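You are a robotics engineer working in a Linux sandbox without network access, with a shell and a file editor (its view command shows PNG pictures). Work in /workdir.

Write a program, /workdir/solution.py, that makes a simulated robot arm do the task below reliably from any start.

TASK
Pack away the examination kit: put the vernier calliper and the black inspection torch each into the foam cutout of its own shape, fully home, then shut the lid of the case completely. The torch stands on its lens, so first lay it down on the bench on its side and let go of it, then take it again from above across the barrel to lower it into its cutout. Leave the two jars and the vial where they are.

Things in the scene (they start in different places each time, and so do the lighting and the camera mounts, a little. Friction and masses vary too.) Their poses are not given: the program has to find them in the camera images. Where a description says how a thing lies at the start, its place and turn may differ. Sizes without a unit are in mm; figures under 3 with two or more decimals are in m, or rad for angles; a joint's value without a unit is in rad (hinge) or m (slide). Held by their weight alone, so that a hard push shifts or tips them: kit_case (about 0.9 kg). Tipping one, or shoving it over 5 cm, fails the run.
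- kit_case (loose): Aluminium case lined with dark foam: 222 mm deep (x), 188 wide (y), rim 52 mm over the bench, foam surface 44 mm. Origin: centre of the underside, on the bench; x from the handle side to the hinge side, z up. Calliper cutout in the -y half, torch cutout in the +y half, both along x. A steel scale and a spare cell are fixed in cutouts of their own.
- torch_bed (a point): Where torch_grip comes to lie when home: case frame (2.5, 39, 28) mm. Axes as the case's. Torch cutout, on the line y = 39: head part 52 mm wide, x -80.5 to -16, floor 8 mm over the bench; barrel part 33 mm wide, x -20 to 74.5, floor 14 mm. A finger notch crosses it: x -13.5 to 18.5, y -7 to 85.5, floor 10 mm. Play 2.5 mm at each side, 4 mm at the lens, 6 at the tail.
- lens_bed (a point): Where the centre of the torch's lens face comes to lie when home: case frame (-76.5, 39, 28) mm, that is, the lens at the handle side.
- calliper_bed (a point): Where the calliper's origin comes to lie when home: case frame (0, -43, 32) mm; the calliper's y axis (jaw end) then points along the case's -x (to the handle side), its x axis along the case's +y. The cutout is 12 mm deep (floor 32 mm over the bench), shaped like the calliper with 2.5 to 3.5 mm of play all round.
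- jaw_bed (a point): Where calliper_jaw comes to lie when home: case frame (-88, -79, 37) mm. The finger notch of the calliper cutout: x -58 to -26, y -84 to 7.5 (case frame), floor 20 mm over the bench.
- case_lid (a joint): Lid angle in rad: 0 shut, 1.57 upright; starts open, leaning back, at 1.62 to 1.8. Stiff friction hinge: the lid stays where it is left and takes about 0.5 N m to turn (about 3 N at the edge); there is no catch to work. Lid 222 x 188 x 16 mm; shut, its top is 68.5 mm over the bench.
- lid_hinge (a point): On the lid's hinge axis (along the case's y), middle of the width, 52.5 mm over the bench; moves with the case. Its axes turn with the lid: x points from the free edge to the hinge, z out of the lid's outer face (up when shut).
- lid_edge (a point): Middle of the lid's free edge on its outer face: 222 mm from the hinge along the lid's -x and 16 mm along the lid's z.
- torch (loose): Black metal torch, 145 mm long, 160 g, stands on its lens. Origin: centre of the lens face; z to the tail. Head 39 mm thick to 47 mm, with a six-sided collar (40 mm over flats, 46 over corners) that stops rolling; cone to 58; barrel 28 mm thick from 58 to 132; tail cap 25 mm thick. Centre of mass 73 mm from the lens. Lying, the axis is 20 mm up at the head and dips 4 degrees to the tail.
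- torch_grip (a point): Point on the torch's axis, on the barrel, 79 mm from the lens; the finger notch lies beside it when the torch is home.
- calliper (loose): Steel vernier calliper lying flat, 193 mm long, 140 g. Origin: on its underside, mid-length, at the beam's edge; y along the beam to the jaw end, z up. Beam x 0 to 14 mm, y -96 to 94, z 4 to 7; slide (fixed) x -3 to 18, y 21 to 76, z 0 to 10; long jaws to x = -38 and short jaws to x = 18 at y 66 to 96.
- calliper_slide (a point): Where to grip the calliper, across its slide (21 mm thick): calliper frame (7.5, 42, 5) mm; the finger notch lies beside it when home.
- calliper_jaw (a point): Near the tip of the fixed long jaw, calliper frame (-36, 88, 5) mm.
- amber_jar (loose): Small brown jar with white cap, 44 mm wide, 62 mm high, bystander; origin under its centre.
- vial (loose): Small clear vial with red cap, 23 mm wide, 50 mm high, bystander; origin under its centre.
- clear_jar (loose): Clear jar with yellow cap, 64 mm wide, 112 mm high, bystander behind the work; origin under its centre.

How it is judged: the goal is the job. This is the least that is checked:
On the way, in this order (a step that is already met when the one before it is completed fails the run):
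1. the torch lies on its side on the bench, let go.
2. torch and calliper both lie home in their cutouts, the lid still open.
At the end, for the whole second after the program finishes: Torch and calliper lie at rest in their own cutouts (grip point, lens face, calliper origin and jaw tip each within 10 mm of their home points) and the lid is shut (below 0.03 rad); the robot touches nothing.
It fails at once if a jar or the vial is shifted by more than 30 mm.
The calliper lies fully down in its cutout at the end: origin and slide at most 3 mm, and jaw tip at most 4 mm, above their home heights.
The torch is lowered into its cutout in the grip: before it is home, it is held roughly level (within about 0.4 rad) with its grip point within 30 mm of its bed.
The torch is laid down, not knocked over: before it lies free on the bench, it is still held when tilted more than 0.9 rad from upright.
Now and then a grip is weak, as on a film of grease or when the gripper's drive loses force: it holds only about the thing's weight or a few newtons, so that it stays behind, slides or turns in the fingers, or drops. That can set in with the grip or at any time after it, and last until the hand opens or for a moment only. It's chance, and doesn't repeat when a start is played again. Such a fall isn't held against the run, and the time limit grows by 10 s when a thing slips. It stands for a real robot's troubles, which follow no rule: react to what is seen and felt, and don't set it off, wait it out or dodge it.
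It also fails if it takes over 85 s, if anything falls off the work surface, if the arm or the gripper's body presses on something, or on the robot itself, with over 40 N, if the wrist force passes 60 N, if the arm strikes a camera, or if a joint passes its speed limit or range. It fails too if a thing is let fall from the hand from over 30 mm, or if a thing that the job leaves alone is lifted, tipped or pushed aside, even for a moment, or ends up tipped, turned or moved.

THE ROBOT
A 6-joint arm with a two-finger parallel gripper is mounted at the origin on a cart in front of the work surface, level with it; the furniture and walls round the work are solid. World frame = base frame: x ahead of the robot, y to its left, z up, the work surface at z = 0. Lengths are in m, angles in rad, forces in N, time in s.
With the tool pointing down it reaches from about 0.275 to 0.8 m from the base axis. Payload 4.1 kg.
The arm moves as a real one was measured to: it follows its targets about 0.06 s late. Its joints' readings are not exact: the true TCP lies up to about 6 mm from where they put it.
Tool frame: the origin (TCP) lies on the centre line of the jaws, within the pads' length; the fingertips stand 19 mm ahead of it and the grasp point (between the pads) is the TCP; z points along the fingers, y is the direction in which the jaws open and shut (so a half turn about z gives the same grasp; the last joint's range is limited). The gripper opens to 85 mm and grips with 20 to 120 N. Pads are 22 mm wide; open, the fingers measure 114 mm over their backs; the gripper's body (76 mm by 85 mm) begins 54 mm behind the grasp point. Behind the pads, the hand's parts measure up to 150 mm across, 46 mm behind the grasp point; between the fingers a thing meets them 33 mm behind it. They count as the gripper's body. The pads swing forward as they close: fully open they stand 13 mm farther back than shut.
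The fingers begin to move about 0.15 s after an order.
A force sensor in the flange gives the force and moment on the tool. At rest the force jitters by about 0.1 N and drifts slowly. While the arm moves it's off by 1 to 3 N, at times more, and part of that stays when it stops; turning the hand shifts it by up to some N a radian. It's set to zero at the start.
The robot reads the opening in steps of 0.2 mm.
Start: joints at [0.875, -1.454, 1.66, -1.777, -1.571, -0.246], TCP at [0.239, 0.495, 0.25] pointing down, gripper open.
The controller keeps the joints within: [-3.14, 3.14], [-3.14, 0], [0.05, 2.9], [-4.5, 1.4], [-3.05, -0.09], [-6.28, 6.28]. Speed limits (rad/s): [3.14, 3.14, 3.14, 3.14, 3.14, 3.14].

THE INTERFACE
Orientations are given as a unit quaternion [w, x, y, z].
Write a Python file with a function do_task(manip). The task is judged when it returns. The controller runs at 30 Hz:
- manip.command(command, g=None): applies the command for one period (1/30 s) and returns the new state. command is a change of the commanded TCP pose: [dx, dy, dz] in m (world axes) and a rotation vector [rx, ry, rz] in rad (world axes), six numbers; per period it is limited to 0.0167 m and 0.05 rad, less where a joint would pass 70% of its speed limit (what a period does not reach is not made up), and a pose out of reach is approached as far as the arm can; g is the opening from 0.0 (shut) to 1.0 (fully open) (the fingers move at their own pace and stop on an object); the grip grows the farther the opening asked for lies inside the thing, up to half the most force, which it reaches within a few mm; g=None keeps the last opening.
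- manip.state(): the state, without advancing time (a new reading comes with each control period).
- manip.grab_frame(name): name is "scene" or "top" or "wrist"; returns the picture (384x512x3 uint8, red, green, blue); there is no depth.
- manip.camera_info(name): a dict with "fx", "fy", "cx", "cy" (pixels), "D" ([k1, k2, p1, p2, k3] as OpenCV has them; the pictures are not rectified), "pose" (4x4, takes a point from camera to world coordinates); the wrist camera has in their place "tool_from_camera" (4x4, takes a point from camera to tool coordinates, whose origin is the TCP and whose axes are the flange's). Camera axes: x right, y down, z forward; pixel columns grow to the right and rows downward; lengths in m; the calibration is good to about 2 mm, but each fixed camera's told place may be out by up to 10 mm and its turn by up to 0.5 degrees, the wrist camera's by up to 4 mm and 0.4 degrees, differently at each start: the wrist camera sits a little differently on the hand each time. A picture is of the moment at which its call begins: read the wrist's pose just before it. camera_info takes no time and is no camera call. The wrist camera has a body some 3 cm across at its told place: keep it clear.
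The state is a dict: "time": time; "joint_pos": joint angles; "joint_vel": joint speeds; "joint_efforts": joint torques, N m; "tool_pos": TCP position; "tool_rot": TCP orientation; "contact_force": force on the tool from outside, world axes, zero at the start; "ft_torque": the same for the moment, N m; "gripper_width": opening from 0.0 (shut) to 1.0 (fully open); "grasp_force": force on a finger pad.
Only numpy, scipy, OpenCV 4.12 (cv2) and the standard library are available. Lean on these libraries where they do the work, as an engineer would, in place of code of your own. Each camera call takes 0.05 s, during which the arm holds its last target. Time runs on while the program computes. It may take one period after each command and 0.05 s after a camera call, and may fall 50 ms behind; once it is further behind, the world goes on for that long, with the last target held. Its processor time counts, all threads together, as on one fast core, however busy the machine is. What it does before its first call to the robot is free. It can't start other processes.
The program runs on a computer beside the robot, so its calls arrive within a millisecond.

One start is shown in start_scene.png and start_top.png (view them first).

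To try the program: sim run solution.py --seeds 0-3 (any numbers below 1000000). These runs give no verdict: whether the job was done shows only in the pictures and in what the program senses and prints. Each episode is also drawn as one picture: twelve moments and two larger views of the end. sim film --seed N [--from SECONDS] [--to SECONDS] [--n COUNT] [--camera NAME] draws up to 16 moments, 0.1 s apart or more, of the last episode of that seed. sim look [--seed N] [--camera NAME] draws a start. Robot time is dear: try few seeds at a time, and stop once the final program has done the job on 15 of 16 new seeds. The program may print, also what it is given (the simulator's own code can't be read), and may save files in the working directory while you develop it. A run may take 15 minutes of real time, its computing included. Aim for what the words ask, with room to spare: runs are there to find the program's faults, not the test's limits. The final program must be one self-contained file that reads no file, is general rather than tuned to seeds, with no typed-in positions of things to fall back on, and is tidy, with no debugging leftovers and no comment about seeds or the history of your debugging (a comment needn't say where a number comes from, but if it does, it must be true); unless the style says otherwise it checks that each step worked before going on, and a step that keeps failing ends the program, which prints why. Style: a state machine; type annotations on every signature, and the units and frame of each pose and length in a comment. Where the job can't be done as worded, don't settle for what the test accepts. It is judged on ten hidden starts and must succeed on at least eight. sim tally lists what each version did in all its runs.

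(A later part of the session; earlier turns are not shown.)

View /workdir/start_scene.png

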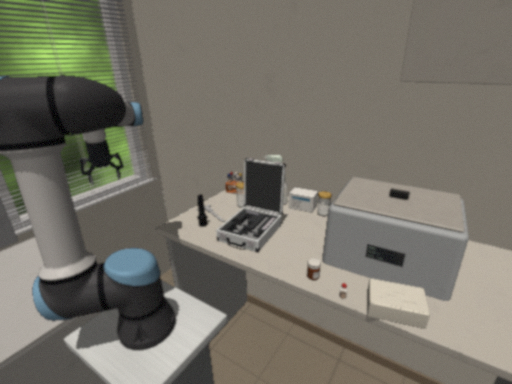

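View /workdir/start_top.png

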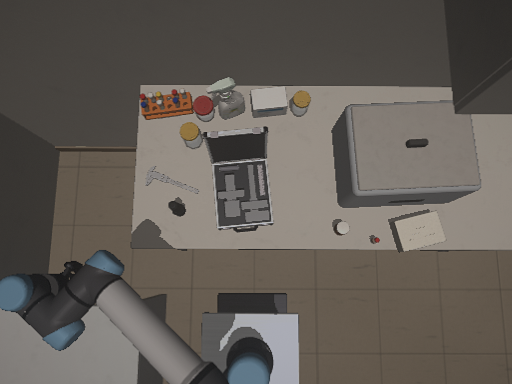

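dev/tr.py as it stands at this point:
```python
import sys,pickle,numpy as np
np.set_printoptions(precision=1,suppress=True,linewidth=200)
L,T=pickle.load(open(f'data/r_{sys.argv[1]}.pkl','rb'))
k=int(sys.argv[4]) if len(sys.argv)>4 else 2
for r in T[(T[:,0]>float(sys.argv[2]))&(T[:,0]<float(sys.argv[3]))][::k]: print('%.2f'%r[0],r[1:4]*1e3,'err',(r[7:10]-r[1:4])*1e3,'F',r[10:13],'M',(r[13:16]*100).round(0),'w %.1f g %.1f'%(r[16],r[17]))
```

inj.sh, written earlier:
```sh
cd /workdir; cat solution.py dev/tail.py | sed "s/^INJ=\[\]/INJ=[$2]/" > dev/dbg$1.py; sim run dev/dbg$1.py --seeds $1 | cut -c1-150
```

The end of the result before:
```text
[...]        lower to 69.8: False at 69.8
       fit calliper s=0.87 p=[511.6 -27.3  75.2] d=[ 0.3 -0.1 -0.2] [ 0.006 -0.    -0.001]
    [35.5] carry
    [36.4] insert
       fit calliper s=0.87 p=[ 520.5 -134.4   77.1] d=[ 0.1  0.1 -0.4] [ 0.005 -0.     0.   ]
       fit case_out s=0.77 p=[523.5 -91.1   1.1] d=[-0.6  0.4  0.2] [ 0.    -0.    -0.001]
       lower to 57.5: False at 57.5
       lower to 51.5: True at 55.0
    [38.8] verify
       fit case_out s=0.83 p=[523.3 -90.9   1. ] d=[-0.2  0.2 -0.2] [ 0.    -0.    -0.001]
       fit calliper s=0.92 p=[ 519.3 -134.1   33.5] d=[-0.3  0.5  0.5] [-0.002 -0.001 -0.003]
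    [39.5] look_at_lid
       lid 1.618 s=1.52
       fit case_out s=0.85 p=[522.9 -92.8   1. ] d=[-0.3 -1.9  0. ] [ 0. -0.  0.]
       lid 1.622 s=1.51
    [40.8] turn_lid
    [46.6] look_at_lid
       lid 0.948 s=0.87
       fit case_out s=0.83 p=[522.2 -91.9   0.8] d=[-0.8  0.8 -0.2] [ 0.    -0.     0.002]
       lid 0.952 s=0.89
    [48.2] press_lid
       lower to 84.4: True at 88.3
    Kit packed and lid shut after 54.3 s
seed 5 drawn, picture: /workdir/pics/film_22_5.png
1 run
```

```bash
cd /workdir && (sh dev/inj.sh 61 "('lay_down','torch',0.7,0.5,34),('insert','calliper',0.1,0.4,27)" > o61.txt &
sh dev/inj.sh 62 "('carry','torch',1.1,0.4,34)" > o62.txt &
sh dev/inj.sh 63 "('insert','torch',0.2,0.4,34),('carry','calliper',0.8,0.4,27)" > o63.txt & wait); for i in 61 62 63; do grep -v "^ *fit" o$i.txt; done
```

```text
seed 61: stopped at 9.57 s: the force at the wrist passed 60 N (9.57 s, 0.9 s of it while the program computed)
  peaks (forces smoothed over 0.04 s; joint_speed as a share of its limit): {'wrist_N': 61.29, 'joint_speed': 0.59}
  printed:
    tag 11105
    [0.0] survey
    [4.2] grasp_upright
    [8.0] lay_down
       INJECT at 8.7 [0.544 0.176 0.114 2.514 0.415 0.   ]
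seed 61 drawn, picture: /workdir/pics/film_24_61.png
1 run
seed 62: ran (59.92 s, 1.77 s of it while the program computed)
  peaks (forces smoothed over 0.04 s; joint_speed as a share of its limit): {'wrist_N': 7.88, 'joint_speed': 0.58}
  printed:
    tag 16712
    [0.0] survey
    [4.1] grasp_upright
    [8.1] lay_down
       lower to 34.8: False at 34.8
       lower to 21.8: True at 28.4
    [12.4] pick
       lower to 24.5: False at 24.5
    [15.6] carry
       INJECT at 16.7 [ 0.519 -0.016  0.099  3.002 -0.009  0.   ]
    [17.1] insert
    17.1 s, INSERT: the torch slipped in the fingers
    [17.1] put_back
    17.5 s, PUT_BACK: the torch fell from the fingers
    [17.5] find
    [20.0] pick
       lower to 36.4: False at 36.4
    [26.2] carry
    [27.3] insert
       lower to 39.0: False at 39.0
       lower to 33.0: True at 37.2
    [31.0] verify
    [31.8] pick
       lower to 22.6: False at 22.6
    [36.6] carry
    [40.4] insert
       lower to 57.6: False at 57.6
       lower to 51.6: True at 54.6
    [42.8] verify
    [43.5] look_at_lid
       lid 1.730 s=1.38
       lid 1.730 s=1.37
    [44.8] turn_lid
    [50.9] look_at_lid
       lid 0.948 s=1.09
       lid 0.952 s=1.07
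    [52.5] press_lid
       lower to 84.6: True at 88.2
    Kit packed and lid shut after 58.6 s
seed 62 drawn, picture: /workdir/pics/film_23_62.png
1 run
seed 63: ran (68.67 s, 2.55 s of it while the program computed)
  peaks (forces smoothed over 0.04 s; joint_speed as a share of its limit): {'wrist_N': 7.11, 'joint_speed': 0.58}
  printed:
    tag 12161
    [0.0] survey
    [4.0] grasp_upright
    [8.1] lay_down
       lower to 34.7: False at 34.7
       lower to 21.7: True at 28.9
    [12.3] pick
       lower to 24.2: False at 24.2
    [15.4] carry
    [16.9] insert
       INJECT at 17.1 [ 0.543  0.088  0.093  3.014  0.007 -0.   ]
    17.8 s, INSERT: the torch fell from the fingers
    [17.8] find
    [20.4] pick
       lower to 36.1: False at 36.1
    [26.9] carry
    [27.9] insert
       lower to 39.9: False at 39.9
       lower to 33.9: True at 36.6
    [31.8] verify
    [32.6] pick
       lower to 22.6: False at 22.6
    [36.4] carry
       INJECT at 37.2 [ 0.557  0.315  0.099  2.139  0.002 -0.   ]
    38.0 s, CARRY: the calliper fell from the fingers
    [38.0] find
    [40.5] pick
       lower to 22.2: False at 22.2
    [44.1] carry
    [46.2] insert
       lower to 57.4: True at 61.5
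    48.2 s, INSERT: the calliper caught on the foam
    [48.2] insert
       lower to 57.5: True at 61.1
    50.2 s, INSERT: the calliper caught on the foam
    [50.2] insert
       lower to 57.6: True at 61.2
    52.2 s, INSERT: the calliper caught on the foam
    [52.2] put_back
       lower to 34.2: False at 34.2
       lower to 23.2: False at 23.2
    [57.0] find
    [59.7] pick
       lower to 22.2: False at 22.2
    [63.3] carry
    [65.4] insert
       lower to 57.2: True at 61.3
    67.4 s, INSERT: the calliper caught on the foam
    Giving up in INSERT: the calliper caught on the foam
seed 63 drawn, picture: /workdir/pics/film_25_63.png
1 run
```

```bash
cd /workdir && sim film --seed 61 --from 8.4 --to 9.6 --n 12 --camera wrist; sed -n '/insert/,$p' o63.txt | grep -v "s=0.[56]"| head -90; python3 dev/tr.py 11105 8.5 9.6
```

View /workdir/pics/film_25_63.png

View /workdir/pics/film_24_61.png

```text
picture: /workdir/pics/part_3_61.png
    [16.9] insert
       fit torch_ou s=0.84 p=[463.8  97.7  91.6] d=[-0.4 -0.1 -0. ] [-0.     0.001 -0.   ]
       fit case_out s=0.79 p=[535.9  48.7   1.1] d=[ 2.1 -0.6  0.6] [-0.     0.     0.001]
       INJECT at 17.1 [ 0.543  0.088  0.093  3.014  0.007 -0.   ]
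    17.8 s, INSERT: the torch fell from the fingers
    [17.8] find
       fit torch_ou s=0.80 p=[466.3  98.7  29.4] d=[-0.3  1.8  0.2] [ 0.005 -0.001  0.   ]
    [20.4] pick
       fit torch_ou s=0.81 p=[467.7  98.   28.5] d=[ 0.9 -0.5  1.5] [ 0. -0.  0.]
       lower to 36.1: False at 36.1
    [26.9] carry
    [27.9] insert
       fit torch_ou s=0.83 p=[465.7  96.8  91.3] d=[-0.  -0.1 -0. ] [0. 0. 0.]
       fit case_out s=0.82 p=[536.1  48.7   1.3] d=[0.1 0.  0.2] [-0.  0.  0.]
       lower to 39.9: False at 39.9
       lower to 33.9: True at 36.6
    [31.8] verify
       fit case_out s=0.88 p=[535.5  48.9   1.2] d=[-0.6  0.1 -0.2] [-0.  0.  0.]
       fit torch_ou s=0.83 p=[464.9  97.2  27.5] d=[ 1.7  0.  -0.6] [ 0.001 -0.     0.   ]
    [32.6] pick
       fit calliper s=0.87 p=[584.8 290.    1.3] d=[-0.4 -0.7  0.1] [-0.     0.     0.013]
       lower to 22.6: False at 22.6
       fit calliper s=0.83 p=[584.5 289.4  26.4] d=[-0.2 -0.7  0.1] [0.003 0.001 0.001]
    [36.4] carry
       INJECT at 37.2 [ 0.557  0.315  0.099  2.139  0.002 -0.   ]
    38.0 s, CARRY: the calliper fell from the fingers
    [38.0] find
       fit calliper s=0.72 p=[582.3 301.5   1.6] d=[ 0.3 -1.7  0.4] [-0.   -0.    0.01]
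       fit calliper s=0.73 p=[583.7 300.1   1.1] d=[ 0.2  1.2 -0.1] [ 0.    -0.     0.013]
    [40.5] pick
       fit calliper s=0.72 p=[586.6 301.    0.9] d=[-0.   0.3 -0.3] [ 0.    -0.    -0.008]
       lower to 22.2: False at 22.2
    [44.1] carry
    [46.2] insert
       fit case_out s=0.78 p=[535.5  49.4   1. ] d=[-0.1  0.5 -0.2] [ 0.     0.    -0.002]
       lower to 57.4: True at 61.5
    48.2 s, INSERT: the calliper caught on the foam
    [48.2] insert
       fit case_out s=0.78 p=[535.5  49.5   0.9] d=[-0.   0.  -0.1] [ 0.     0.    -0.001]
       lower to 57.5: True at 61.1
    50.2 s, INSERT: the calliper caught on the foam
    [50.2] insert
       fit case_out s=0.81 p=[535.4  49.4   0.9] d=[-0. -0. -0.] [ 0.  0. -0.]
       lower to 57.6: True at 61.2
    52.2 s, INSERT: the calliper caught on the foam
    [52.2] put_back
       lower to 34.2: False at 34.2
       lower to 23.2: False at 23.2
    [57.0] find
       fit calliper s=0.74 p=[584.  299.4   0.5] d=[ 2.4 -0.3 -0.4] [ 0.    -0.     0.019]
       fit calliper s=0.74 p=[584.  299.4   0.5] d=[-0.2  2.  -0.5] [ 0.    -0.     0.019]
    [59.7] pick
       fit calliper s=0.75 p=[585.4 300.2   0.9] d=[ 0.2 -0.3 -0. ] [0.    0.    0.011]
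       lower to 22.2: False at 22.2
    [63.3] carry
    [65.4] insert
       fit case_out s=0.78 p=[535.6  49.4   0.9] d=[ 0.1  0.  -0. ] [0. 0. 0.]
       lower to 57.2: True at 61.3
    67.4 s, INSERT: the calliper caught on the foam
    Giving up in INSERT: the calliper caught on the foam
seed 63 drawn, picture: /workdir/pics/film_25_63.png
1 run
8.53 [546.8 176.8 116. ] err [ 0.8  0.5 -1.2] F [-5.6  2.2 -3.9] M [68. 96. 23.] w 25.6 g 58.9
8.60 [545.7 176.5 116. ] err [ 0.8  0.5 -0.3] F [-5.5  1.9 -3.2] M [58. 83. 19.] w 25.6 g 59.0
8.67 [544.7 176.2 115.3] err [0.9 0.4 0.5] F [-6.3  1.9 -3.1] M [49. 71. 20.] w 25.6 g 58.9
8.73 [543.7 175.8 113.7] err [0.9 0.4 1.2] F [-4.6  1.1 -3.1] M [43. 57. 19.] w 25.6 g 58.9
8.80 [542.6 175.5 111.2] err [0.8 0.3 1.8] F [-3.6  1.  -3. ] M [35. 43. 17.] w 25.6 g 58.9
8.87 [541.6 175.1 108. ] err [0.8 0.3 2.4] F [-5.1  2.5 -3.5] M [23. 26. 17.] w 25.6 g 58.9
8.93 [540.7 174.7 104.1] err [0.8 0.3 2.9] F [-3.8  1.7  0.2] M [12.  7. 15.] w 31.6 g 0.0
9.00 [539.7 174.3  99.4] err [0.8 0.3 3.5] F [-4.6  2.2  0.5] M [ 3. -7. 17.] w 33.9 g 0.0
9.07 [538.7 173.9  94. ] err [0.9 0.3 4. ] F [-4.   1.4  0.7] M [ -4. -17.  14.] w 34.1 g 0.0
9.13 [537.7 173.6  88. ] err [0.8 0.2 4.5] F [-4.9  0.6  0.7] M [-11. -30.  12.] w 34.1 g 0.0
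9.20 [536.8 173.2  81.5] err [0.8 0.2 4.9] F [-3.6  1.1  1. ] M [-20. -41.  12.] w 34.1 g 0.0
9.27 [535.8 172.8  74.4] err [0.8 0.2 5.2] F [-2.9  0.5  1.4] M [-27. -55.  10.] w 34.1 g 0.0
9.33 [534.8 172.5  66.9] err [0.8 0.2 5.5] F [-3.7  0.9  1.7] M [-33. -65.   7.] w 34.1 g 0.0
9.40 [533.9 172.2  59.9] err [0.8 0.1 5. ] F [-3.3  0.9  1.2] M [-47. -81.   7.] w 32.6 g 0.0
9.47 [533.2 172.   54.9] err [ 0.6 -0.2  3.3] F [-3.9 -3.   7.6] M [-62.  36.  44.] w 23.2 g 4.8
9.53 [532.9 171.9  52.4] err [-0.4 -0.6  2.5] F [-24.   -8.8  56.7] M [ 156. 1059.  274.] w 14.0 g 48.8
```

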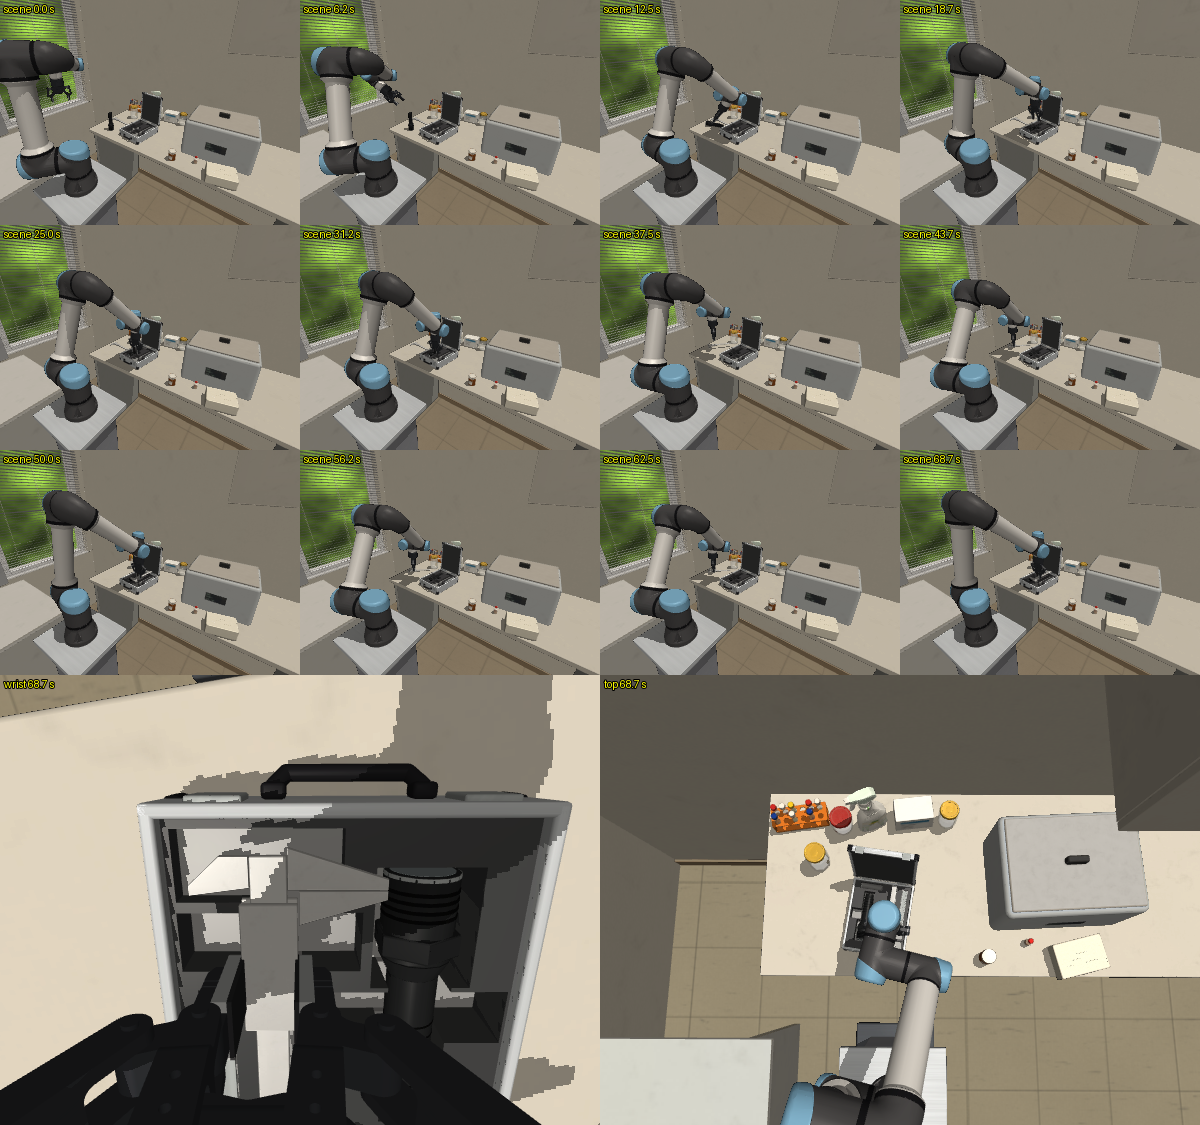

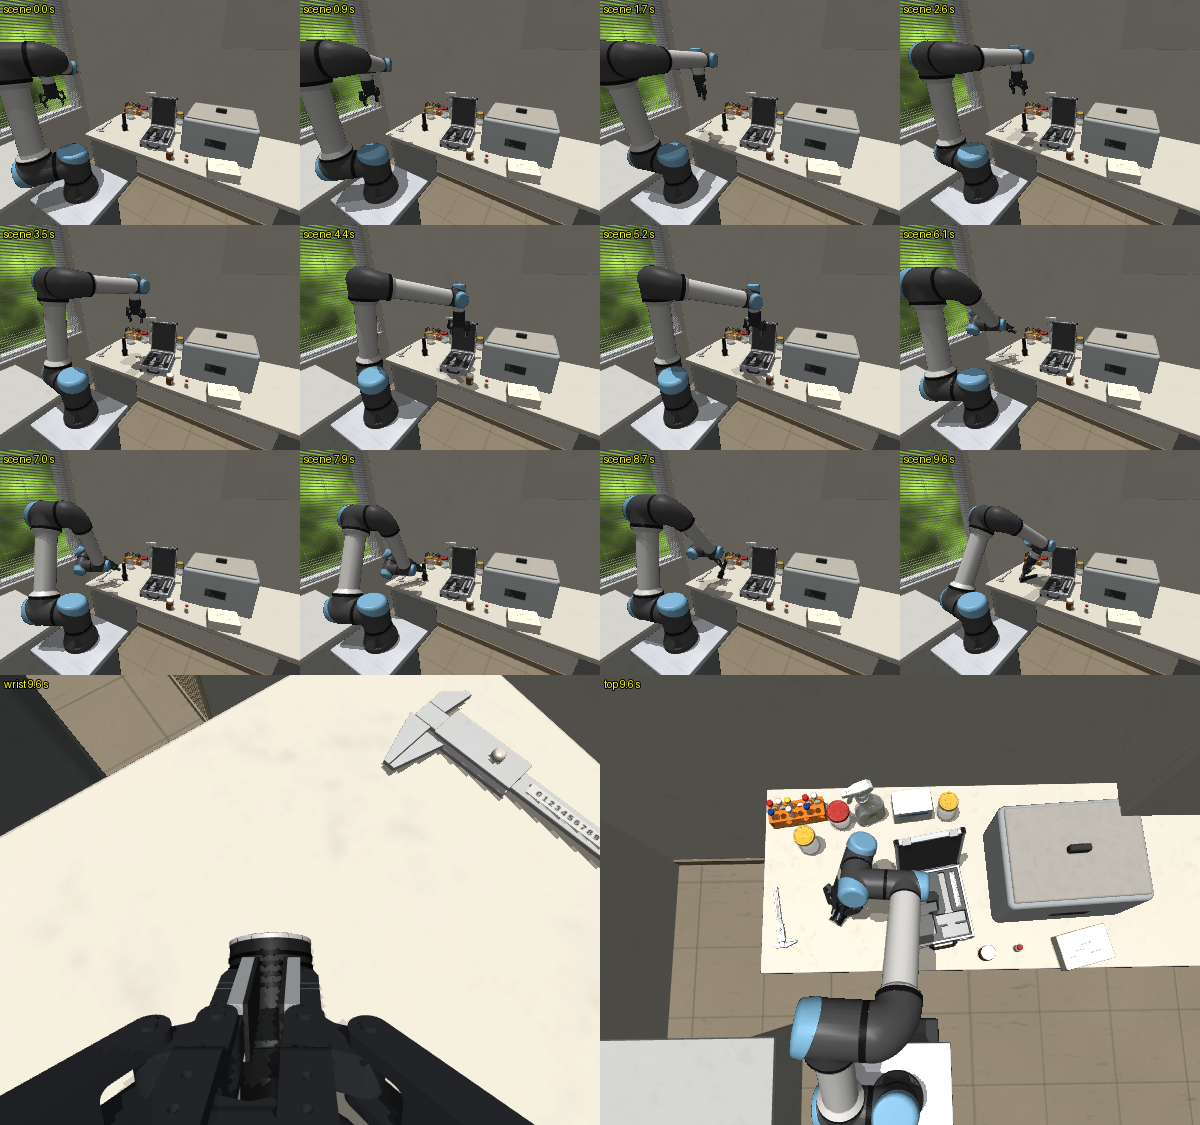

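```bash
cd /workdir && cat > dev/a12.py <<'E'
import pickle,glob,os,numpy as np
for f in sorted(glob.glob('data/r_*.pkl'),key=os.path.getmtime):
    try: L,T=pickle.load(open(f,'rb'))
    except Exception as e: print(f,'bad');continue
    t,w,g=T[:,0],T[:,16],T[:,17]
    on=np.flatnonzero((g[1:]>40)&(g[:-1]<=40));off=np.flatnonzero((g[1:]<=40)&(g[:-1]>40))
    print(f,' '.join('[%.1f-%.1f w%.1f g%.0f..%.0f ->w%.0f]'%(t[a],t[b],w[(a+b)//2],g[a+4:b-2].min() if b-a>7 else -1,g[a:b+1].max(),w[min(b+8,len(w)-1)]) for a,b in zip(on,off)))
E
python3 dev/a12.py
```

```text
data/r_23602.pkl [6.3-9.7 w25.6 g59..59 ->w60] [13.1-18.8 w25.5 g59..59 ->w44] [22.6-27.0 w19.5 g59..59 ->w38]
data/r_3515.pkl [6.5-10.3 w25.8 g59..59 ->w60] [13.6-19.2 w25.5 g59..59 ->w44] [23.2-28.2 w19.6 g59..59 ->w38]
data/r_20906.pkl [8.2-11.8 w25.8 g59..59 ->w60] [15.2-20.8 w25.5 g59..59 ->w44] [25.0-30.5 w19.6 g59..60 ->w38]
data/r_6627.pkl [7.8-11.6 w25.5 g59..59 ->w60] [15.2-23.2 w25.5 g59..60 ->w44] [28.2-34.5 w19.6 g59..60 ->w38] [39.1-41.8 w15.1 g60..61 ->w40]
data/r_17645.pkl [7.8-11.3 w25.6 g59..59 ->w60] [14.7-20.3 w25.5 g59..60 ->w44] [24.1-28.6 w19.6 g59..60 ->w38] [33.4-35.8 w15.1 g60..61 ->w40]
data/r_84151.pkl [8.4-12.0 w25.8 g59..62 ->w60] [16.1-23.6 w25.5 g59..59 ->w44] [27.2-31.9 w19.6 g59..59 ->w38] [36.6-39.1 w15.1 g60..61 ->w40]
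data/r_325.pkl [7.7-11.2 w25.8 g59..59 ->w60] [14.5-14.8 w25.5 g59..59 ->w26] [23.3-23.5 w19.6 g59..60 ->w0] [30.4-35.2 w19.6 g59..60 ->w38] [39.9-42.6 w15.1 g60..60 ->w40]
data/r_1760.pkl [8.1-8.3 w25.8 g59..59 ->w26] [8.5-11.8 w25.8 g59..59 ->w60] [15.2-15.4 w25.6 g-1..59 ->w18] [21.9-27.6 w25.5 g59..60 ->w44] [31.7-37.1 w19.6 g59..60 ->w38] [41.9-44.3 w15.1 g60..61 ->w40]
data/r_99278.pkl [8.2-11.5 w25.6 g59..59 ->w52] [14.8-21.0 w25.5 g59..59 ->w44] [25.7-28.0 w19.5 g58..59 ->w27] [34.8-38.5 w19.5 g58..60 ->w38] [43.2-45.6 w14.9 g60..61 ->w40]
data/r_11105.pkl [7.9-8.9 w25.6 g59..59 ->w34]
data/r_16712.pkl [8.0-11.5 w25.8 g59..59 ->w52] [14.9-16.9 w25.5 g59..59 ->w34] [25.5-30.7 w25.5 g59..60 ->w44] [35.9-42.5 w19.5 g59..60 ->w38] [47.2-49.9 w14.9 g60..60 ->w40]
data/r_12161.pkl [8.0-11.4 w25.6 g59..59 ->w52] [14.7-17.2 w25.5 g59..59 ->w34] [26.1-31.6 w25.5 g59..60 ->w44] [35.7-37.4 w19.5 g59..59 ->w27] [43.4-56.7 w19.6 g59..60 ->w42]
```

```bash
cd /workdir && python3 dev/tr.py 325 14.5 16.3 2; echo; python3 dev/tr.py 325 23.2 23.9 1; echo; python3 dev/tr.py 1760 8.0 8.8 1;echo; python3 dev/tr.py 1760 15.1 15.9 1; cat dev/tr.py; sim tally | tail -40
```

```text
14.53 [454.5 309.8  24.2] err [ 0. -0. -0.] F [ 3.8 -4.5  5.2] M [-47. -18.   4.] w 27.4 g 6.3
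14.59 [454.5 309.8  24.2] err [0.1 0.1 0.2] F [-0.4 -1.4  5.1] M [-5. 37. -5.] w 25.6 g 58.6
14.66 [454.5 309.8  24.2] err [0.1 0.1 0.2] F [-0.1 -1.2  4.7] M [-3. 32. -4.] w 25.5 g 58.6
14.72 [454.5 309.8  25.4] err [-0.   0.  -0.8] F [ 1.7 -1.  -0.8] M [ 15. -22.  -3.] w 25.5 g 58.6
14.79 [454.5 309.8  29.6] err [-0.2 -0.1 -3.3] F [ 1.3 -0.7 -3. ] M [ 10. -16.  -1.] w 25.5 g 58.5
14.86 [454.5 309.8  36.7] err [-0.3 -0.2 -5.5] F [ 1.3 -1.  -2.5] M [  8. -17.  -1.] w 26.3 g 35.7
14.93 [454.5 309.8  43.8] err [-0.2 -0.1 -5.4] F [ 1.5 -0.4 -1.6] M [  7. -14.  -1.] w 26.4 g 33.1
14.99 [454.5 309.8  47.9] err [ 0.   0.  -2.9] F [ 1.6 -0.1 -0.9] M [  8. -14.  -1.] w 26.4 g 32.9
15.06 [454.5 309.8  49.1] err [ 0.1  0.1 -0.7] F [ 1.2 -0.8 -1.4] M [  7. -15.  -1.] w 26.4 g 32.9
15.12 [454.5 309.8  49.2] err [0. 0. 0.] F [ 1.4 -1.2 -2.1] M [  6. -15.  -1.] w 26.4 g 32.9
15.19 [454.5 309.8  49.2] err [-0.  0. -0.] F [ 1.6 -0.7 -2.2] M [  9. -16.   1.] w 26.4 g 32.9
15.31 [454.5 309.8  49.3] err [-0.1 -0.1 -0.3] F [ 1.5 -0.9 -2.2] M [  9. -15.   1.] w 26.4 g 32.9
15.38 [454.5 309.8  51.7] err [-0.2 -0.1 -2.1] F [ 1.3 -1.1 -3.3] M [  9. -15.  -1.] w 26.4 g 32.9
15.44 [454.5 309.8  59.9] err [-0.4 -0.2 -6.6] F [ 1.8 -0.9 -4.3] M [  9. -17.   2.] w 26.4 g 32.8
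15.51 [454.7 308.8  74. ] err [ -0.7   0.5 -10.8] F [ 1.9 -0.4 -3.9] M [ 19. -13.  -0.] w 26.4 g 32.8
15.57 [455.9 303.7  87.9] err [ -1.1   3.8 -10.3] F [ 1.5  0.5 -0.8] M [34. -8. -2.] w 26.4 g 32.8
15.64 [458.5 291.8  95.8] err [-1.8  8.9 -5.4] F [1.4 0.6 0.6] M [42. -6. -2.] w 26.4 g 32.8
15.71 [462.4 274.5  98. ] err [-2.5 12.9 -1.1] F [ 1.   0.9 -0.5] M [ 36. -10.  -2.] w 26.4 g 32.8
15.78 [466.7 255.1  98.1] err [-3.  14.2  0.2] F [ 0.6 -0.9 -1.7] M [ 13. -14.   0.] w 26.4 g 32.8
15.84 [471.  235.6  98.1] err [-3.1 14.1  0.1] F [ 1.3 -0.5 -2. ] M [  5. -12.  -0.] w 26.4 g 32.8
15.91 [475.4 216.   98.1] err [-3.1 14.  -0.1] F [ 1.2 -1.1 -1.1] M [  3. -12.  -3.] w 26.4 g 32.8
15.97 [479.7 196.5  98.1] err [-3.1 13.9 -0.1] F [ 0.6 -1.1 -2.6] M [  4. -12.  -1.] w 26.4 g 32.9
16.04 [484.  177.   98.1] err [-3.2 13.9 -0.1] F [ 3.2 -1.6 -1.8] M [  2. -13.   0.] w 26.4 g 32.9
16.11 [488.4 157.5  98.1] err [-3.1 13.9 -0.1] F [ 0.8 -1.3 -2.5] M [  1. -11.  -2.] w 26.4 g 32.9
16.18 [492.7 137.9  98.1] err [-3.2 13.9 -0.1] F [ 1.5 -1.9 -2.5] M [-1. -8. -1.] w 26.4 g 32.9
16.24 [497.  118.5  98.1] err [-3.1 13.8 -0.1] F [ 1.8 -2.3 -2.8] M [-3. -9.  1.] w 26.4 g 32.9

23.23 [497.5 240.5  20.9] err [-0.  0. -0.] F [ 1.4 -0.9 -0.1] M [-3. -2. -2.] w 26.3 g 0.0
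23.26 [497.5 240.5  20.9] err [ 0.  -0.1 -0. ] F [-4.4  3.8  6.7] M [ 86. 105.  -9.] w 21.4 g 10.8
23.29 [497.5 240.5  20.9] err [0.3 0.  0.3] F [ 1.  -1.1  4.8] M [-7.  8. -1.] w 19.6 g 59.8
23.32 [497.5 240.5  20.9] err [0.2 0.  0.3] F [ 1.6 -0.9  3.7] M [ -2. -10.  -1.] w 19.6 g 59.7
23.36 [497.5 240.5  20.9] err [0.2 0.  0.3] F [ 1.7 -1.2  3.7] M [-4. -7. -0.] w 19.6 g 59.7
23.39 [497.5 240.5  21. ] err [0.2 0.  0.2] F [ 2.  -1.   3.2] M [ -1. -13.  -1.] w 19.6 g 59.7
23.43 [497.5 240.5  21.3] err [ 0.2  0.  -0.1] F [ 2.1 -1.2  0.9] M [  1. -21.  -1.] w 19.6 g 59.5
23.46 [497.5 240.5  22.2] err [ 0.  -0.  -0.8] F [ 2.1 -1.9 -1.3] M [-15. -13.   1.] w 19.6 g 59.1
23.49 [497.5 240.5  23.8] err [-0.1 -0.  -1.9] F [ 1.5 -1.1 -3. ] M [-8. -2. -1.] w 19.6 g 59.0
23.52 [497.5 240.5  26.3] err [-0.3 -0.1 -3.3] F [ 1.3 -1.1 -3.7] M [-7. -3. -1.] w 20.1 g 50.1
23.56 [497.5 240.5  29.6] err [-0.3 -0.1 -4.6] F [ 1.7 -0.5 -3.2] M [-2. -4.  0.] w 21.3 g 18.0
23.59 [497.5 240.5  33.4] err [-0.3 -0.1 -5.5] F [ 1.8 -0.5 -1.4] M [-7. -9. -1.] w 21.4 g 9.5
23.62 [497.5 240.5  37.2] err [-0.3 -0.  -5.8] F [ 0.7 -0.1 -0.1] M [ 3.  3. -1.] w 21.3 g 0.0
23.66 [497.5 240.5  40.5] err [-0.2 -0.  -5.3] F [ 1.  -1.   0.6] M [-2. -4. -1.] w 16.1 g 0.0
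23.69 [497.5 240.5  43. ] err [-0.   0.  -4.2] F [ 2.  -1.7  0.7] M [-3. -7. -2.] w 10.7 g 0.0
23.73 [497.5 240.5  44.6] err [ 0.1  0.  -2.8] F [ 1.6 -1.2  0.6] M [-4. -6. -1.] w 5.4 g 0.0
23.76 [497.5 240.5  45.5] err [ 0.2  0.1 -1.5] F [ 1.4 -1.3  1.1] M [-5. -5. -3.] w 0.8 g 0.0
23.79 [497.5 240.5  45.8] err [ 0.2  0.1 -0.5] F [ 1.4 -1.   0.7] M [-2. -5. -1.] w 0.2 g 0.0
23.82 [497.5 240.5  45.9] err [0.2 0.1 0. ] F [ 1.3 -1.2  0.6] M [-3. -5.  0.] w 0.0 g 0.0
23.86 [497.5 240.5  45.9] err [0.1 0.1 0.2] F [ 1.6 -1.3 -0. ] M [-4. -5. -1.] w 0.0 g 0.0
23.89 [497.5 240.5  45.9] err [0.1 0.  0.2] F [ 1.5 -1.1 -0.4] M [-4. -5.  1.] w 0.0 g 0.0

8.03 [517.3 140.4  88.7] err [ 0. -0. -0.] F [ 0.7 -1.2  0.9] M [104.  96.   6.] w 34.4 g 0.0
8.06 [517.3 140.4  88.7] err [ 0. -0.  0.] F [ 0.8 -1.1  1.2] M [102.  97.   5.] w 29.4 g 0.0
8.09 [517.3 140.4  88.7] err [ 0.  -0.1  0.1] F [-0.7 -0.4  3.7] M [ 64.  97. -18.] w 26.0 g 58.5
8.12 [517.3 140.4  88.7] err [ 0.  -0.1  0.2] F [-0.9 -0.4  3.2] M [ 66.  96. -16.] w 25.8 g 58.7
8.16 [517.3 140.4  88.7] err [ 0.  -0.   0.2] F [-0.9 -0.4  3.3] M [ 67.  96. -16.] w 25.8 g 58.7
8.19 [517.3 140.4  88.8] err [ 0.  -0.1  0.1] F [-0.9 -0.4  3.1] M [ 68.  97. -15.] w 25.8 g 58.7
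8.22 [517.3 140.4  89.1] err [ 0.  -0.  -0.2] F [-0.4 -0.4  1.7] M [ 88. 104.  -7.] w 25.8 g 58.7
8.26 [517.3 140.4  90. ] err [-0.  -0.  -0.9] F [ 0.8 -0.9 -1.5] M [139. 124.   6.] w 25.8 g 58.9
8.29 [517.3 140.4  91.6] err [-0.1 -0.  -2.1] F [ 0.6 -1.1 -1.9] M [140. 128.   3.] w 25.8 g 58.9
8.32 [517.4 140.4  94. ] err [-0.1 -0.  -3.4] F [ 0.5 -1.3 -2.5] M [143. 128.   5.] w 25.8 g 58.9
8.36 [517.4 140.4  97.2] err [-0.2  0.  -4.6] F [ 0.5 -0.8 -2.3] M [142. 126.   4.] w 26.4 g 31.0
8.39 [517.4 140.2 100.8] err [-0.2  0.1 -5.5] F [ 1.3 -1.  -2.2] M [143. 130.   6.] w 26.9 g 18.7
8.43 [517.4 140.  104.4] err [-0.2  0.3 -5.7] F [ 0.5 -0.5 -1.2] M [136. 123.   8.] w 27.1 g 16.3
8.46 [517.4 139.6 107.5] err [-0.2  0.6 -5.4] F [ 0.8  0.2 -1.3] M [133. 116.   9.] w 27.1 g 15.6
8.49 [517.4 139.1 109.9] err [-0.2  0.9 -4.7] F [ 0.9  0.6 -1.4] M [133. 115.   8.] w 25.8 g 58.9
8.53 [517.5 138.4 111.6] err [-0.2  1.2 -3.7] F [ 0.2  0.2 -1. ] M [128. 114.   7.] w 25.8 g 58.9
8.56 [517.5 137.6 112.7] err [-0.2  1.4 -2.8] F [-0.4  0.1 -0.6] M [122. 116.   8.] w 25.8 g 58.9
8.59 [517.6 136.8 113.5] err [-0.2  1.5 -2.1] F [ 0.4 -0.8 -1.5] M [113. 116.   5.] w 25.8 g 58.9
8.62 [517.7 135.9 114. ] err [-0.2  1.5 -1.6] F [-0.3 -0.6 -0.6] M [107. 113.   7.] w 25.8 g 58.9
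8.66 [517.8 135.  114.3] err [-0.2  1.5 -1.2] F [ 0.1 -1.1 -0.8] M [ 98. 110.   4.] w 25.8 g 58.9
8.69 [517.9 134.2 114.5] err [-0.2  1.4 -0.7] F [ 0.5 -0.6 -0.7] M [ 91. 105.   3.] w 25.8 g 58.9
8.72 [518.  133.3 114.4] err [-0.2  1.4 -0.4] F [ 0.7 -0.3 -0.7] M [ 82. 106.   1.] w 25.8 g 58.9
8.76 [518.2 132.4 114.2] err [-0.2  1.3 -0.1] F [ 1.5 -0.4 -0.9] M [ 77. 103.   6.] w 25.8 g 58.9
8.79 [518.3 131.5 113.9] err [-0.3  1.2  0.1] F [ 1.3 -0.6 -0.5] M [68. 96.  2.] w 25.8 g 58.9

15.13 [514.4 107.   24. ] err [ 0. -0.  0.] F [ 1.7 -1.   0.1] M [ 2. -3.  5.] w 32.3 g 0.0
15.17 [514.4 107.   24. ] err [0. 0. 0.] F [1.4 3.5 4.4] M [46. 10.  1.] w 27.4 g 6.3
15.20 [514.4 107.   24. ] err [ 0.2 -0.1  0.2] F [ 0.4 -1.2  5.6] M [-13.  39.   6.] w 25.6 g 58.6
15.23 [514.4 107.   24. ] err [ 0.2 -0.1  0.2] F [ 0.3 -1.6  4.9] M [-15.  37.   8.] w 25.6 g 58.6
15.27 [514.4 107.   24. ] err [ 0.2 -0.1  0.2] F [ 0.3 -1.7  4.7] M [-15.  36.   7.] w 25.6 g 58.6
15.30 [514.4 107.   24.1] err [ 0.2 -0.1  0.2] F [ 0.5 -1.6  4.3] M [-15.  32.   6.] w 25.5 g 58.6
15.33 [514.4 107.   24.4] err [ 0.1 -0.1 -0.1] F [ 1.  -1.6  2.4] M [-13.  11.   7.] w 25.5 g 58.7
15.37 [514.4 107.   25.3] err [ 0.1 -0.1 -0.8] F [ 2.  -1.2 -1.6] M [ -1. -19.   7.] w 25.5 g 58.7
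15.40 [514.4 107.   26.9] err [-0.1 -0.  -1.9] F [ 1.8 -0.5 -3. ] M [ 3. -7.  6.] w 25.5 g 58.7
15.43 [514.4 107.   29.4] err [-0.3 -0.  -3.3] F [ 1.6  0.  -3.1] M [ 2. -6.  7.] w 26.3 g 30.9
15.47 [514.4 107.   32.7] err [-0.3  0.  -4.5] F [ 1.9  0.  -2.5] M [ 3. -6.  8.] w 27.1 g 11.1
15.50 [514.4 107.   36.5] err [-0.3 -0.  -5.5] F [ 1.5  0.6 -2.5] M [ 4. -4.  7.] w 27.3 g 8.3
15.53 [514.4 107.   40.3] err [-0.3  0.  -5.8] F [ 1.6 -0.7 -1.6] M [ 4. -7.  5.] w 27.4 g 7.4
15.57 [514.4 107.   43.7] err [-0.2 -0.  -5.3] F [ 1.7 -0.5 -0.4] M [ 4. -3.  5.] w 27.3 g 1.7
15.60 [514.4 107.   46.2] err [ 0.   0.  -4.2] F [ 2.1 -0.3  1.5] M [ 2. -3.  7.] w 25.5 g 1.6
15.63 [514.4 107.   47.8] err [ 0.2 -0.  -2.8] F [ 1.8 -0.7  3.6] M [ 5. -4.  5.] w 22.1 g 2.6
15.67 [514.4 107.   48.6] err [ 0.4 -0.  -1.4] F [ 1.7 -0.8  7.8] M [ 5. -1.  5.] w 17.5 g 4.7
15.70 [514.4 107.   49. ] err [ 0.6 -0.  -0.2] F [ 2.5 -0.8 12.5] M [10. -3.  5.] w 12.8 g 7.4
15.73 [514.4 107.   49. ] err [ 0.9 -0.   0.7] F [ 2.8 -0.5 17.1] M [11. -3.  5.] w 7.9 g 9.2
15.77 [514.4 107.   49. ] err [ 1.2 -0.   1.3] F [ 2.7 -0.4 18.3] M [  8. -10.   5.] w 2.8 g 9.4
15.80 [514.4 107.   49. ] err [ 1.3 -0.1  1.4] F [ 3.1 -0.7 16.9] M [  6. -19.   7.] w 0.3 g 8.6
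15.83 [514.4 107.   49. ] err [ 1.3 -0.1  1.4] F [ 3.3 -0.6 17. ] M [  6. -26.   6.] w 0.0 g 8.7
15.87 [514.4 107.   49. ] err [ 1.3 -0.1  1.4] F [ 3.5 -0.5 17.4] M [  6. -27.   6.] w 0.0 g 8.9
import sys,pickle,numpy as np
np.set_printoptions(precision=1,suppress=True,linewidth=200)
L,T=pickle.load(open(f'data/r_{sys.argv[1]}.pkl','rb'))
k=int(sys.argv[4]) if len(sys.argv)>4 else 2
for r in T[(T[:,0]>float(sys.argv[2]))&(T[:,0]<float(sys.argv[3]))][::k]: print('%.2f'%r[0],r[1:4]*1e3,'err',(r[7:10]-r[1:4])*1e3,'F',r[10:13],'M',(r[13:16]*100).round(0),'w %.1f g %.1f'%(r[16],r[17]))
versions 1-3: 6 runs
version 4, dev/dbg.py: 1 runs, on seeds 4; peak wrist force 23 N, highest fall 0 mm, largest shift of a thing to be left alone 0 mm
version 5, dev/dbg.py: 4 runs, on seeds 7,25,38,55; peak wrist force 40 N, highest fall 0 mm, largest shift of a thing to be left alone 0 mm
version 6, dev/dbg.py: 1 runs, on seeds 38; peak wrist force 5 N, highest fall 0 mm, largest shift of a thing to be left alone 0 mm
version 7, dev/dbg.py: 2 runs, on seeds 7,38; peak wrist force 6 N, highest fall 0 mm, largest shift of a thing to be left alone 0 mm
version 8, dev/dbg.py: 1 runs, on seeds 38; peak wrist force 9 N, highest fall 0 mm, largest shift of a thing to be left alone 0 mm
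version 9, dev/dbg.py: 4 runs, on seeds 12,17,41,55; peak wrist force 18 N, highest fall 1 mm, largest shift of a thing to be left alone 0 mm
version 10, dev/dbg5.py: 1 runs, on seeds 5; peak wrist force 80 N, highest fall 52 mm, largest shift of a thing to be left alone 0 mm
version 11, dev/dbg5.py: 1 runs, on seeds 5; peak wrist force 62 N, highest fall 44 mm, largest shift of a thing to be left alone 0 mm
version 12, dev/dbg5.py: 1 runs, on seeds 5; peak wrist force 9 N, highest fall 19 mm, largest shift of a thing to be left alone 0 mm
version 13, dev/dbg61.py: 1 runs, on seeds 61; peak wrist force 61 N, highest fall 16 mm, largest shift of a thing to be left alone 0 mm
version 14, dev/dbg62.py: 1 runs, on seeds 62; peak wrist force 8 N, highest fall 46 mm, largest shift of a thing to be left alone 0 mm
version 15, dev/dbg63.py: 1 runs, on seeds 63; peak wrist force 7 N, highest fall 53 mm, largest shift of a thing to be left alone 0 mm
The program as it stands hasn't run.
```

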